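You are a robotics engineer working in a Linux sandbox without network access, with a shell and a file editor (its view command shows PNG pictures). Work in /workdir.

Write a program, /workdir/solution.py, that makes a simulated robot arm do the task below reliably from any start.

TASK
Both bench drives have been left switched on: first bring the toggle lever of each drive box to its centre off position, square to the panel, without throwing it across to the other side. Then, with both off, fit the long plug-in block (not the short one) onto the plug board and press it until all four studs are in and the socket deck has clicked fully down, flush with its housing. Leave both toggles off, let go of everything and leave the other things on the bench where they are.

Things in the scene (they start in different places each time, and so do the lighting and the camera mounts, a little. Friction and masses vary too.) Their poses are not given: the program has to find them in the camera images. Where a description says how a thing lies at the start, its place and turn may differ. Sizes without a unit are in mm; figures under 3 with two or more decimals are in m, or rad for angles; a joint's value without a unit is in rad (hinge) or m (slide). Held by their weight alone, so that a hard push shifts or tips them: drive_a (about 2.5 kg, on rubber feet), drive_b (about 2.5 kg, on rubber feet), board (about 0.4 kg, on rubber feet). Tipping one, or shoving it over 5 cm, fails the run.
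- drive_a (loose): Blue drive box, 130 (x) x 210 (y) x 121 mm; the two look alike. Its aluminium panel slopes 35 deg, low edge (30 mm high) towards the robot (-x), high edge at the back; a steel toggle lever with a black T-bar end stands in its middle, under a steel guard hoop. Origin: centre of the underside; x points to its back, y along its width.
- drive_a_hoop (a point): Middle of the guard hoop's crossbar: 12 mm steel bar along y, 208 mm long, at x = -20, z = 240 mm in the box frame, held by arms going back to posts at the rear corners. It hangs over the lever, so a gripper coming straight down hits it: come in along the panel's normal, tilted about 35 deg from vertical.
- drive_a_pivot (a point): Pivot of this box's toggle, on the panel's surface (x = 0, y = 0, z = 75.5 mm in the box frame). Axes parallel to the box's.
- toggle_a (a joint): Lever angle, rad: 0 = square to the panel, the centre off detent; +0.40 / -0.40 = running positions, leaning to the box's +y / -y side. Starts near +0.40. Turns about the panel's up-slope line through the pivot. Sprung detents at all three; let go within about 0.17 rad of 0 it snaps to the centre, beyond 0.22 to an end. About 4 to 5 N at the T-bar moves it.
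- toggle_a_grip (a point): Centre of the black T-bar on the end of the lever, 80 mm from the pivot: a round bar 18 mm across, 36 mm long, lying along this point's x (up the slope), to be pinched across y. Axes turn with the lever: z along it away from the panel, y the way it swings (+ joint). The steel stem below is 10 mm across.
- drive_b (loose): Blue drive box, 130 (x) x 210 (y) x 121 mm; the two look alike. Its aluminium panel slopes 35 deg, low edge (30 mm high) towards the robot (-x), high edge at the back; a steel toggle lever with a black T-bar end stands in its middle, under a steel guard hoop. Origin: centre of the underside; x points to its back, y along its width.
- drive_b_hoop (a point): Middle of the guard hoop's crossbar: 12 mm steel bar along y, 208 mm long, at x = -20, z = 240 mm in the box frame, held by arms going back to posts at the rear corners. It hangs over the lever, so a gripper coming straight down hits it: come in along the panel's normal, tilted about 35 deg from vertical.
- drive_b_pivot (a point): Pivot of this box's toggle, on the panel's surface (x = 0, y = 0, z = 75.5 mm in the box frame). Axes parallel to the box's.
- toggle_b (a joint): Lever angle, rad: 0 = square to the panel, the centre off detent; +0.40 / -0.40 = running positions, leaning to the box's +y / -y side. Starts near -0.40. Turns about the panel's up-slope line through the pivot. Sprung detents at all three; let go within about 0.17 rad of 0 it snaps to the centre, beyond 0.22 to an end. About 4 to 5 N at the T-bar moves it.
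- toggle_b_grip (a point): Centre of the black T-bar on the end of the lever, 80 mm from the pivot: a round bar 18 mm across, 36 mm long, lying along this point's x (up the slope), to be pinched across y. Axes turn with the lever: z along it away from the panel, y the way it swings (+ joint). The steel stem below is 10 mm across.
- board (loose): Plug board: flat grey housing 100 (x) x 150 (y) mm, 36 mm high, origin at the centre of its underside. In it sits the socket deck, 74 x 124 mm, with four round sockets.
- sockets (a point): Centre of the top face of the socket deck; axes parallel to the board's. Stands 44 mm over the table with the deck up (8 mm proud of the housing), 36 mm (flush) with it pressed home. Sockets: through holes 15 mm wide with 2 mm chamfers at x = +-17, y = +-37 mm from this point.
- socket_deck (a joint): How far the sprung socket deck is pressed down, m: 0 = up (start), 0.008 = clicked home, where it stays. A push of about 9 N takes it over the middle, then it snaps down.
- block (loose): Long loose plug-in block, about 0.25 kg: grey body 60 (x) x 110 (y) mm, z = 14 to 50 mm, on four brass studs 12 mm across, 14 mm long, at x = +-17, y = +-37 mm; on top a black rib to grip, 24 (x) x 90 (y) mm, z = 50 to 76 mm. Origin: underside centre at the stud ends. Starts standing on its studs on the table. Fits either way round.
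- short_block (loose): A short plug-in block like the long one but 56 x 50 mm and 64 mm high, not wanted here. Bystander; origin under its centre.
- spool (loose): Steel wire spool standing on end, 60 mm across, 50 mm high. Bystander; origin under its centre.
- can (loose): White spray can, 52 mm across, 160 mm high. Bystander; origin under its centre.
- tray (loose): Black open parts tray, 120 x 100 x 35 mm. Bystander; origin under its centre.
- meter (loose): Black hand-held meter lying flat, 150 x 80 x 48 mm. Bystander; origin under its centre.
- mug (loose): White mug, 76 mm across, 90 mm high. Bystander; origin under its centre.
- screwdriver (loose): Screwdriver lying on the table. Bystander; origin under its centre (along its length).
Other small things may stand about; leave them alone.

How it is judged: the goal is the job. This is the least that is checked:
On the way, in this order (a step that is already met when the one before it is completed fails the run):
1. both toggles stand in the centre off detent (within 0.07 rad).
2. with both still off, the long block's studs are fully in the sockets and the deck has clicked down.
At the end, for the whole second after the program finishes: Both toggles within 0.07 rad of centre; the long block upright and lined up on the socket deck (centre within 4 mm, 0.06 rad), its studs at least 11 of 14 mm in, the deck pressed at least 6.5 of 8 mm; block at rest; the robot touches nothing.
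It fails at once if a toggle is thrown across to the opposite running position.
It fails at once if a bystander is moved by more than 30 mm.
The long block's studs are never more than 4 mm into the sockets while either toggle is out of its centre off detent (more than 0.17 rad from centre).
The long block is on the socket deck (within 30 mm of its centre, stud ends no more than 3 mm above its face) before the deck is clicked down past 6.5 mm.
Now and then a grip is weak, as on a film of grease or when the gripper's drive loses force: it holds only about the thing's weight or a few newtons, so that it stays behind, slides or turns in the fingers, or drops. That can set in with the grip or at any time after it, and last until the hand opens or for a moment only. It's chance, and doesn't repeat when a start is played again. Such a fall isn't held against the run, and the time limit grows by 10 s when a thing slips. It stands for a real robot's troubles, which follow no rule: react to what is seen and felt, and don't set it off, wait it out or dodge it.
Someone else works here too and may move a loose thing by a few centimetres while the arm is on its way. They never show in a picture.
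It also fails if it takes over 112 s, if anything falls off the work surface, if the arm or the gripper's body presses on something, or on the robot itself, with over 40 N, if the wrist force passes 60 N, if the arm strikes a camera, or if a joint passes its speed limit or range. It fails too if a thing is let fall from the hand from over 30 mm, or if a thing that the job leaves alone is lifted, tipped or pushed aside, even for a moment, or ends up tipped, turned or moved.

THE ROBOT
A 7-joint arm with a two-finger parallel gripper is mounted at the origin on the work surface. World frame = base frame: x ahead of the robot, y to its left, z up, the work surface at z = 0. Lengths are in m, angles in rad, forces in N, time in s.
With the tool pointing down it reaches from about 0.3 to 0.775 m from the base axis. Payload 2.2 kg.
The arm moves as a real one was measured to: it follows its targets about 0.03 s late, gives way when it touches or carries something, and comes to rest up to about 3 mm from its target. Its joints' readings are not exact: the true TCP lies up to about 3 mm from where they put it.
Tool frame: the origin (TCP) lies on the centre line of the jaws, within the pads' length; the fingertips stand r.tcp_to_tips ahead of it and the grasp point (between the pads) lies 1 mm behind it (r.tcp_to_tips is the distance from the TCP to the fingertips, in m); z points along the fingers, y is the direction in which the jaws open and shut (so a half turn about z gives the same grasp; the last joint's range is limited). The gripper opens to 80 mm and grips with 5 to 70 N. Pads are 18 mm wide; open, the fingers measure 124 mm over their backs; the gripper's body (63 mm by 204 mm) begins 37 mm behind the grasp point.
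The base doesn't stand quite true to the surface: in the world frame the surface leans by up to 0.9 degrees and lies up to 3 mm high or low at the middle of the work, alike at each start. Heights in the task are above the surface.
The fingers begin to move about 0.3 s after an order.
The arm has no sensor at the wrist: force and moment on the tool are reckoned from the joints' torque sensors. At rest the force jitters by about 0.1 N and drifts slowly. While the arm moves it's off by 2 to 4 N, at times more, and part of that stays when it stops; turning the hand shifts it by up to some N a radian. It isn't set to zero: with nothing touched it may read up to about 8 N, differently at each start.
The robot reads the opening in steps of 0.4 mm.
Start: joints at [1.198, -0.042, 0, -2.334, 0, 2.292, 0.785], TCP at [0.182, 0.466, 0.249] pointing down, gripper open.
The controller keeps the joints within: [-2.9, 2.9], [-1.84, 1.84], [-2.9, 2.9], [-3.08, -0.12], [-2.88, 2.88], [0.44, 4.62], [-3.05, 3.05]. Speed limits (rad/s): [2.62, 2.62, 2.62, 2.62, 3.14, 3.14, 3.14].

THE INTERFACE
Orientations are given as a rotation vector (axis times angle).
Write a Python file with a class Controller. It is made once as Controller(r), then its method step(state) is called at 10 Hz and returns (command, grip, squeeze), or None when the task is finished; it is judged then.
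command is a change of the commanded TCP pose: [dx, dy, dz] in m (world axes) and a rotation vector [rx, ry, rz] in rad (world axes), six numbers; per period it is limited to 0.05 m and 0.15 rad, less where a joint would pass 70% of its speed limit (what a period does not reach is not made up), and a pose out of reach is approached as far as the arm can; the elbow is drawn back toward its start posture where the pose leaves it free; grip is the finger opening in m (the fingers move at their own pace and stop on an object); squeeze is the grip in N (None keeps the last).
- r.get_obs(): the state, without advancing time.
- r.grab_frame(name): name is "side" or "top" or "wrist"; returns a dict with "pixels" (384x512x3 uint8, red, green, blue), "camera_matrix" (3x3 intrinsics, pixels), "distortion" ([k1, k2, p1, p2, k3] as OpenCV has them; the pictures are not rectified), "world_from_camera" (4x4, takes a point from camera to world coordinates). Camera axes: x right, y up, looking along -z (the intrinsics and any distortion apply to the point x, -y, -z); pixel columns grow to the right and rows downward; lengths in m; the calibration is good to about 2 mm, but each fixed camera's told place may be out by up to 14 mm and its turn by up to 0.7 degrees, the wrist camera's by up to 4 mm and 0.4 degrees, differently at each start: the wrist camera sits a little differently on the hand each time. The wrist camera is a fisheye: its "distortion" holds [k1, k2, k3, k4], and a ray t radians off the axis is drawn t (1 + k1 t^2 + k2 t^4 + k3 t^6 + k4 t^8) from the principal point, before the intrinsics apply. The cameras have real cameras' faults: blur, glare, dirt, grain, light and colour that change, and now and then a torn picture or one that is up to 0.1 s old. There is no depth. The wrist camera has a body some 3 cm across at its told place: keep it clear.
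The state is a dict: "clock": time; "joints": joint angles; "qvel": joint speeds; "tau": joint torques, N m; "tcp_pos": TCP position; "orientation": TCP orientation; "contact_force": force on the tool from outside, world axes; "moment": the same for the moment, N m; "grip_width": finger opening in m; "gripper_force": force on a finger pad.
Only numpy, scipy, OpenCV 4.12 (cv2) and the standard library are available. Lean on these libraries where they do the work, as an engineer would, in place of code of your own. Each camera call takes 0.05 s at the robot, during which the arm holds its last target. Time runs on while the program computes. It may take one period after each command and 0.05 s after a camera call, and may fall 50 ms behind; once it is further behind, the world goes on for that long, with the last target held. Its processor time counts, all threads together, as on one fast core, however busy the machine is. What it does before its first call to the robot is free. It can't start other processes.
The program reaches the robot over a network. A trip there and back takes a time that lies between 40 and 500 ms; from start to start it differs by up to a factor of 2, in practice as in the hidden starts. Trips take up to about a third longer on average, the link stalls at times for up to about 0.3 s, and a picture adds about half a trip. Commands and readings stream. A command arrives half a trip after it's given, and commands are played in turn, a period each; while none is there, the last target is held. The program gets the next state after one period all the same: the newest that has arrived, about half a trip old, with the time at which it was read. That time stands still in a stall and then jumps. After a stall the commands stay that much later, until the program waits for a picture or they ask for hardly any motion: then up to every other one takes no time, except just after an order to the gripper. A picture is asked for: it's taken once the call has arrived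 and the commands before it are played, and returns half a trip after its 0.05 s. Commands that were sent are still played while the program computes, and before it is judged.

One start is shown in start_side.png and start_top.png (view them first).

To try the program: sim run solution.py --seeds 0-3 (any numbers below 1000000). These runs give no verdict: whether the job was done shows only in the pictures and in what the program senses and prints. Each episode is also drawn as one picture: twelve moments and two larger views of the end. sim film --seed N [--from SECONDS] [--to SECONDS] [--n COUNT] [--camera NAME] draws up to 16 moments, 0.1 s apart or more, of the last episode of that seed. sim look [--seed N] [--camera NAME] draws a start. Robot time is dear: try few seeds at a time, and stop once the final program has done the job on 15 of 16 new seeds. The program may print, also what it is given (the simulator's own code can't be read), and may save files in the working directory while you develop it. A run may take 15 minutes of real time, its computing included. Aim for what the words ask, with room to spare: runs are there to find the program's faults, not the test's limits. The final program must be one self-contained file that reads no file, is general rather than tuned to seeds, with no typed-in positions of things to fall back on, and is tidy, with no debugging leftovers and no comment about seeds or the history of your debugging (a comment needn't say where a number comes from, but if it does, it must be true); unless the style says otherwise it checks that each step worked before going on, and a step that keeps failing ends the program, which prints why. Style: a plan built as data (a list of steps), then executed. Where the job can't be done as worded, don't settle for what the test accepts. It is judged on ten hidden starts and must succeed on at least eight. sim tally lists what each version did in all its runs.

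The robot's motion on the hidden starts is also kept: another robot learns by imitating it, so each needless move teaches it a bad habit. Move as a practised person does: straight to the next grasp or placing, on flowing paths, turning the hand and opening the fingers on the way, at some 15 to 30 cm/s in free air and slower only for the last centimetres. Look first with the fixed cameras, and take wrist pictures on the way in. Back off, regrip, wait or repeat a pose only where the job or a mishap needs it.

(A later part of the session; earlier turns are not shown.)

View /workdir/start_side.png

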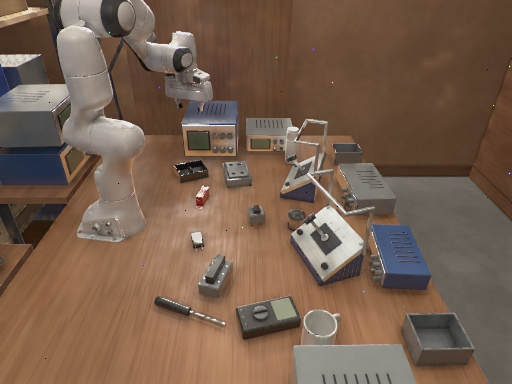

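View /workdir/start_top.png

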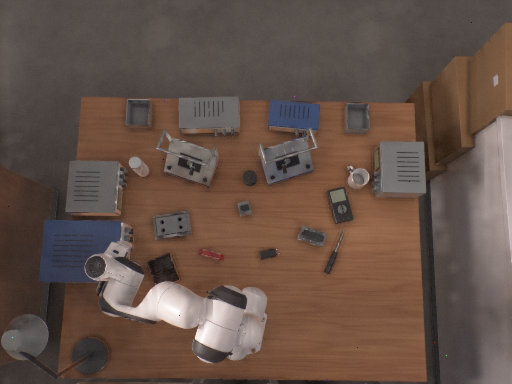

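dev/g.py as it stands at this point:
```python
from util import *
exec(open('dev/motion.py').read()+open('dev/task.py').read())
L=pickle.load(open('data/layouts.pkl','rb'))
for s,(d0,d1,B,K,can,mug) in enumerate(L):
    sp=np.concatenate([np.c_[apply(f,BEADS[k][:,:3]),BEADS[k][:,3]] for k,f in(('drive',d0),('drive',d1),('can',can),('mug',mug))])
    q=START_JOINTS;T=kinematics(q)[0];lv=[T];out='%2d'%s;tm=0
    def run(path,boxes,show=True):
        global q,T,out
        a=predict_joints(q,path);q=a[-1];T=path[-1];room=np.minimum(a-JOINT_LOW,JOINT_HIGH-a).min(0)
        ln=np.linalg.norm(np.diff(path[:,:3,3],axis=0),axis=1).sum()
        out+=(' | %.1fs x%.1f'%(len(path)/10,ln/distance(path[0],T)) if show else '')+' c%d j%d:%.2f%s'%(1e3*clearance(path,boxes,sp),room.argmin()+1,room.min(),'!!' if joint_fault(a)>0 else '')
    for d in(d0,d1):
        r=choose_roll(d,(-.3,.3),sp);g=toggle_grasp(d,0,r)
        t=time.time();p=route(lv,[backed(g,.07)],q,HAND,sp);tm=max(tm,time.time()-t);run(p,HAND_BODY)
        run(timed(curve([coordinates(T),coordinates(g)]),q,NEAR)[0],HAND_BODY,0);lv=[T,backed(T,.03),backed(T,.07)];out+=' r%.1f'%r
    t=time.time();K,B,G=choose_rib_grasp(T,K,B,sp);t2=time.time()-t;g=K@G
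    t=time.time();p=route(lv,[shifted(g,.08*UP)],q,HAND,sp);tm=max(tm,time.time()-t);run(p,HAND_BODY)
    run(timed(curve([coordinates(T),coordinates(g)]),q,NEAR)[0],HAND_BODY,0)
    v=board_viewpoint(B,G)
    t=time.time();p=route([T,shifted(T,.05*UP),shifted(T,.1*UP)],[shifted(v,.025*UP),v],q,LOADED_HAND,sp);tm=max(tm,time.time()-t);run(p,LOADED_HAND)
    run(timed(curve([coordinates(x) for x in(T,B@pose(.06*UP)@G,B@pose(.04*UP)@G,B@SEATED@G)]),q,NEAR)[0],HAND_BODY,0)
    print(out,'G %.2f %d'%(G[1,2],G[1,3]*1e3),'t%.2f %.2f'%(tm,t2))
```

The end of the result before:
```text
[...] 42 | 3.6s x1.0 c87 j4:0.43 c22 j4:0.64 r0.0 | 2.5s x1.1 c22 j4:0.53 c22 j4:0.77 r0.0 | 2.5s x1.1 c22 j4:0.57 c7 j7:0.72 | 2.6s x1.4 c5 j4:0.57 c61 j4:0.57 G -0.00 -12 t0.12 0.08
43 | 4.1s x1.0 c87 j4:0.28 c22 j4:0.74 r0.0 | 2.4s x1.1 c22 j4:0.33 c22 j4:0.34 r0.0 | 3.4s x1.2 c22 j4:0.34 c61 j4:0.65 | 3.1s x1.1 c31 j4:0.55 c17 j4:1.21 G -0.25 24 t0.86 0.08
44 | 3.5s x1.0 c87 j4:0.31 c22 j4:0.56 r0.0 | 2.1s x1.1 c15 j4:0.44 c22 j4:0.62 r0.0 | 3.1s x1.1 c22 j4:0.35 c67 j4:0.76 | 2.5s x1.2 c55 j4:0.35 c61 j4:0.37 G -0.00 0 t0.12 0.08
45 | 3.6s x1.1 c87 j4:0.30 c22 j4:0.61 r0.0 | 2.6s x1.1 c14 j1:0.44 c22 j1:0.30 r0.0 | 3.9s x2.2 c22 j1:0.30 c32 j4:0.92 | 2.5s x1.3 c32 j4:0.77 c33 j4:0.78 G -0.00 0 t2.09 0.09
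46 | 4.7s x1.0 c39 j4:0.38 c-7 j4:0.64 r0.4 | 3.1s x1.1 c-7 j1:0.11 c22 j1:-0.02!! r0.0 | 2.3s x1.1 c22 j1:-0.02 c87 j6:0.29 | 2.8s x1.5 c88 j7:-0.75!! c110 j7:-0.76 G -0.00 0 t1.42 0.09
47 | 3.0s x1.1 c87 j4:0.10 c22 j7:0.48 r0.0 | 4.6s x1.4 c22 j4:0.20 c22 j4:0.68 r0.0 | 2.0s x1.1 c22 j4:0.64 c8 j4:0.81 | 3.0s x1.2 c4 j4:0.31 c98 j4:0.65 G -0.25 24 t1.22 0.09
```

```bash
cd /workdir; cat > dev/c2.py <<'E'
exec(open('dev/c.py').read().split('for W in')[0])
from scipy.optimize import least_squares
np.set_printoptions(precision=3)
r=least_squares(lambda w:sim(1,w)[0].ravel(),np.array([0,1,1,1,1,1,0.])*.07,diff_step=None,max_nfev=15,x_scale=.02);print(r.x,np.sqrt((r.fun**2).mean()))
print(r.fun.reshape(-1,7))
E
python3 dev/c2.py; sed 's/enumerate(L):/[(i,L[i]) for i in (5,25)]:/; s/        ln=/        print(a[::3].round(2))\n        ln=/' dev/g.py > dev/g2.py; python3 dev/g2.py
```

```text
[155 153 154  18  17] [ 3.49  3.73  5.73 12.34 17.3 ]
[-0.     0.216  0.065 -0.361  0.051  0.036 -0.01 ] 0.01052960633290261
[[-0.002  0.002 -0.002 -0.     0.004  0.01  -0.001]
 [ 0.041  0.    -0.034  0.001  0.004 -0.008 -0.003]
 [ 0.032  0.002 -0.028  0.005 -0.002 -0.009  0.001]
 [ 0.009 -0.004 -0.005 -0.001 -0.005 -0.007  0.002]
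 [ 0.    -0.016  0.011 -0.004  0.02  -0.01  -0.025]
 [-0.012 -0.003  0.021  0.004  0.019 -0.008 -0.021]
 [-0.007 -0.002  0.011  0.006  0.013 -0.005 -0.017]
 [ 0.013 -0.003 -0.012 -0.002 -0.007  0.002  0.004]
 [ 0.006 -0.004 -0.001 -0.001 -0.009 -0.005  0.005]
 [ 0.011 -0.005 -0.01  -0.005 -0.002  0.003 -0.002]
 [ 0.021 -0.011 -0.024 -0.007 -0.007  0.009  0.005]
 [ 0.021 -0.006 -0.021 -0.006 -0.004  0.006  0.001]
 [ 0.012 -0.009 -0.007 -0.008  0.004 -0.009 -0.003]
 [-0.013 -0.008  0.014 -0.005  0.006 -0.001 -0.014]
 [ 0.002  0.005  0.     0.001  0.014  0.004 -0.02 ]
 [ 0.005 -0.007 -0.003 -0.005  0.012  0.001 -0.02 ]
 [-0.002 -0.011  0.008 -0.009  0.003  0.001 -0.028]
 [ 0.012 -0.004 -0.009  0.001  0.002 -0.011 -0.01 ]
 [ 0.008 -0.001  0.002  0.006 -0.    -0.012 -0.   ]
 [-0.001  0.001  0.004  0.006  0.002 -0.011 -0.009]
 [-0.002  0.006  0.005  0.005  0.001 -0.004 -0.008]
 [ 0.002 -0.002  0.001  0.002  0.01  -0.007 -0.015]
 [ 0.008 -0.006 -0.008 -0.     0.011 -0.009 -0.024]
 [ 0.01  -0.004 -0.007  0.002  0.008 -0.012 -0.014]]
[[ 1.2  -0.04  0.   -2.33  0.    2.29  0.78]
 [ 1.17 -0.12 -0.02 -2.46 -0.01  2.45  0.82]
 [ 1.05 -0.22 -0.05 -2.71 -0.11  2.82  0.98]
 [ 0.83 -0.2   0.03 -2.78 -0.32  3.04  1.22]
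 [ 0.52 -0.17  0.24 -2.78 -0.56  3.14  1.47]
 [ 0.18 -0.16  0.5  -2.75 -0.79  3.19  1.7 ]
 [-0.21 -0.17  0.84 -2.73 -0.94  3.24  1.88]
 [-0.51 -0.23  1.13 -2.73 -0.87  3.31  1.87]
 [-0.71 -0.3   1.33 -2.74 -0.7   3.37  1.8 ]
 [-0.9  -0.38  1.52 -2.73 -0.54  3.43  1.77]
 [-1.04 -0.45  1.65 -2.7  -0.44  3.46  1.78]
 [-1.15 -0.53  1.74 -2.66 -0.37  3.47  1.82]
 [-1.24 -0.6   1.81 -2.6  -0.32  3.46  1.87]
 [-1.32 -0.67  1.86 -2.53 -0.29  3.43  1.92]
 [-1.39 -0.74  1.9  -2.46 -0.26  3.39  1.97]
 [-1.43 -0.78  1.92 -2.4  -0.25  3.35  2.01]
 [-1.46 -0.81  1.93 -2.36 -0.25  3.32  2.04]
 [-1.49 -0.83  1.95 -2.32 -0.24  3.29  2.06]]
[[-1.5  -0.84  1.95 -2.31 -0.25  3.28  2.07]
 [-1.53 -0.85  1.97 -2.29 -0.26  3.28  2.08]
 [-1.62 -0.89  2.03 -2.23 -0.26  3.3   2.1 ]
 [-1.71 -0.94  2.08 -2.16 -0.27  3.32  2.11]
 [-1.74 -0.95  2.09 -2.13 -0.28  3.32  2.12]]
[[-1.74 -0.95  2.09 -2.13 -0.28  3.32  2.12]
 [-1.64 -0.9   2.03 -2.21 -0.29  3.31  2.12]
 [-1.56 -0.79  1.92 -2.41 -0.35  3.41  2.05]
 [-1.68 -0.72  1.87 -2.52 -0.45  3.58  1.96]
 [-1.88 -0.68  1.87 -2.58 -0.55  3.75  1.86]
 [-2.15 -0.67  1.91 -2.58 -0.66  3.9   1.77]
 [-2.44 -0.69  1.97 -2.52 -0.78  4.04  1.71]
 [-2.71 -0.74  2.04 -2.4  -0.88  4.16  1.67]
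 [-2.81 -0.76  2.07 -2.35 -0.91  4.2   1.66]]
[[-2.83 -0.76  2.08 -2.34 -0.91  4.2   1.66]
 [-2.85 -0.78  2.11 -2.32 -0.9   4.19  1.66]
 [-2.88 -0.83  2.16 -2.25 -0.87  4.18  1.68]
 [-2.91 -0.89  2.19 -2.17 -0.84  4.17  1.71]
 [-2.91 -0.92  2.2  -2.14 -0.83  4.17  1.73]]
[[-2.91 -0.92  2.2  -2.14 -0.83  4.17  1.73]
 [-2.86 -0.88  2.14 -2.22 -0.85  4.2   1.71]
 [-2.76 -0.8   1.98 -2.32 -1.05  4.16  1.59]
 [-2.72 -0.78  1.91 -2.27 -1.31  4.07  1.48]
 [-2.7  -0.81  1.88 -2.18 -1.57  4.05  1.41]
 [-2.7  -0.88  1.86 -2.07 -1.77  4.12  1.31]
 [-2.71 -0.97  1.85 -1.97 -1.9   4.22  1.14]
 [-2.72 -1.06  1.84 -1.9  -1.98  4.32  0.96]]
[[-2.72 -1.09  1.82 -1.89 -1.97  4.35  0.91]
 [-2.72 -1.14  1.81 -1.9  -1.93  4.36  0.89]
 [-2.73 -1.18  1.84 -1.9  -1.87  4.35  0.87]
 [-2.74 -1.22  1.88 -1.9  -1.82  4.32  0.85]
 [-2.75 -1.25  1.9  -1.9  -1.79  4.31  0.84]]
[[-2.75 -1.25  1.9  -1.9  -1.79  4.31  0.84]
 [-2.73 -1.22  1.85 -1.91 -1.83  4.35  0.85]
 [-2.62 -1.15  1.73 -1.95 -1.92  4.42  0.91]
 [-2.38 -1.11  1.69 -2.07 -1.93  4.4   1.01]
 [-2.17 -1.08  1.68 -2.14 -1.94  4.37  1.15]
 [-1.98 -1.07  1.69 -2.14 -1.95  4.36  1.31]
 [-1.85 -1.09  1.72 -2.08 -1.94  4.36  1.49]
 [-1.82 -1.1   1.76 -2.05 -1.92  4.35  1.54]]
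[[-1.83 -1.1   1.77 -2.05 -1.92  4.34  1.54]
 [-1.81 -1.11  1.78 -2.04 -1.91  4.34  1.57]
 [-1.78 -1.13  1.8  -2.02 -1.89  4.33  1.62]
 [-1.79 -1.16  1.85 -2.01 -1.85  4.3   1.62]
 [-1.8  -1.17  1.87 -2.01 -1.84  4.29  1.61]]
 5 | 5.4s x1.0 c44 j4:0.30 c22 j4:0.77 r0.0 | 2.7s x1.1 c22 j1:0.07 c22 j1:-0.01!! r0.0 | 2.4s x1.1 c22 j1:-0.01 c19 j1:0.15 | 2.4s x1.2 c19 j1:0.15 c94 j6:0.28 G -0.00 0 t0.83 0.09
[[ 1.2  -0.04  0.   -2.33  0.    2.29  0.78]
 [ 1.17 -0.11 -0.02 -2.44 -0.04  2.39  0.84]
 [ 1.05 -0.24 -0.05 -2.68 -0.2   2.66  1.04]
 [ 0.8  -0.29  0.02 -2.82 -0.47  2.87  1.34]
 [ 0.49 -0.29  0.17 -2.87 -0.74  3.01  1.61]
 [ 0.15 -0.3   0.4  -2.87 -1.01  3.1   1.91]
 [-0.17 -0.32  0.65 -2.84 -1.25  3.18  2.18]
 [-0.47 -0.38  0.9  -2.8  -1.42  3.27  2.4 ]
 [-0.66 -0.51  1.08 -2.84 -1.25  3.4   2.32]
 [-0.7  -0.55  1.13 -2.89 -1.02  3.44  2.15]
 [-0.76 -0.58  1.2  -2.93 -0.81  3.48  2.02]
 [-0.88 -0.64  1.34 -2.96 -0.6   3.56  1.94]
 [-1.06 -0.73  1.52 -2.96 -0.38  3.67  1.93]
 [-1.18 -0.79  1.64 -2.95 -0.25  3.73  1.94]]
[[-1.19 -0.79  1.66 -2.95 -0.23  3.73  1.93]
 [-1.25 -0.8   1.71 -2.93 -0.21  3.75  1.92]
 [-1.4  -0.83  1.82 -2.86 -0.2   3.8   1.93]
 [-1.51 -0.88  1.9  -2.79 -0.2   3.83  1.94]
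 [-1.55 -0.9   1.93 -2.76 -0.2   3.84  1.95]]
[[-1.55 -0.9   1.93 -2.76 -0.2   3.84  1.95]
 [-1.43 -0.84  1.84 -2.85 -0.2   3.81  1.93]
 [-1.43 -0.72  1.67 -2.96 -0.31  3.87  1.8 ]
 [-1.81 -0.63  1.73 -2.91 -0.47  4.01  1.63]
 [-2.21 -0.58  1.85 -2.81 -0.64  4.1   1.51]
 [-2.6  -0.62  1.99 -2.64 -0.84  4.19  1.49]
 [-2.79 -0.67  2.07 -2.51 -0.93  4.25  1.5 ]
 [-2.84 -0.68  2.09 -2.48 -0.95  4.26  1.5 ]]
[[-2.84 -0.68  2.09 -2.48 -0.95  4.26  1.5 ]
 [-2.86 -0.7   2.12 -2.46 -0.93  4.26  1.5 ]
 [-2.88 -0.76  2.17 -2.39 -0.89  4.25  1.52]
 [-2.9  -0.82  2.21 -2.32 -0.85  4.25  1.55]
 [-2.9  -0.85  2.22 -2.29 -0.84  4.25  1.57]]
[[-2.9  -0.85  2.22 -2.29 -0.84  4.25  1.57]
 [-2.86 -0.8   2.15 -2.37 -0.88  4.27  1.55]
 [-2.67 -0.69  1.92 -2.61 -0.89  4.26  1.28]
 [-2.43 -0.66  1.69 -2.79 -0.84  4.16  0.91]
 [-2.35 -0.54  1.55 -2.76 -1.05  3.89  0.73]
 [-2.36 -0.3   1.55 -2.69 -1.25  3.6   0.65]
 [-2.4  -0.03  1.61 -2.68 -1.27  3.33  0.49]
 [-2.28  0.06  1.51 -2.69 -1.13  3.23  0.29]
 [-2.26  0.15  1.5  -2.67 -1.11  3.12  0.2 ]
 [-2.2   0.23  1.46 -2.64 -1.02  2.99  0.02]
 [-2.09  0.31  1.39 -2.58 -0.9   2.83 -0.21]
 [-1.89  0.42  1.23 -2.43 -0.76  2.57 -0.51]
 [-1.71  0.45  1.08 -2.31 -0.64  2.43 -0.72]]
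[[-1.68  0.43  1.05 -2.3  -0.6   2.44 -0.75]
 [-1.56  0.4   0.93 -2.31 -0.53  2.49 -0.8 ]
 [-1.41  0.42  0.77 -2.31 -0.53  2.55 -0.8 ]
 [-1.28  0.45  0.62 -2.31 -0.54  2.62 -0.79]
 [-1.18  0.47  0.52 -2.3  -0.51  2.66 -0.81]]
[[-1.16  0.47  0.5  -2.3  -0.49  2.67 -0.82]
 [-1.14  0.38  0.5  -2.32 -0.37  2.63 -0.91]
 [-1.15  0.16  0.56 -2.41 -0.15  2.54 -1.01]
 [-1.04 -0.04  0.59 -2.6   0.03  2.57 -0.97]
 [-0.86 -0.2   0.6  -2.76  0.21  2.59 -0.93]
 [-0.64 -0.3   0.61 -2.85  0.32  2.58 -0.83]
 [-0.44 -0.33  0.65 -2.86  0.37  2.57 -0.68]
 [-0.3  -0.26  0.72 -2.8   0.32  2.58 -0.47]
 [-0.24 -0.11  0.79 -2.69  0.15  2.61 -0.18]
 [-0.17  0.    0.75 -2.64 -0.    2.64 -0.02]]
[[-0.12  0.02  0.7  -2.64 -0.02  2.65  0.  ]
 [-0.05  0.05  0.63 -2.62 -0.06  2.66  0.05]
 [ 0.05  0.14  0.56 -2.56 -0.16  2.67  0.16]
 [ 0.14  0.22  0.46 -2.54 -0.25  2.73  0.23]
 [ 0.21  0.25  0.39 -2.53 -0.25  2.75  0.23]]
25 | 4.2s x1.0 c87 j4:0.11 c22 j4:0.13 r0.0 | 2.2s x1.2 c22 j1:0.06 c22 j1:-0.00!! r0.0 | 3.8s x1.8 c22 j1:0.00 c31 j4:0.77 | 3.0s x1.2 c31 j4:0.21 c52 j4:0.44 G -0.00 0 t0.73 0.09
```

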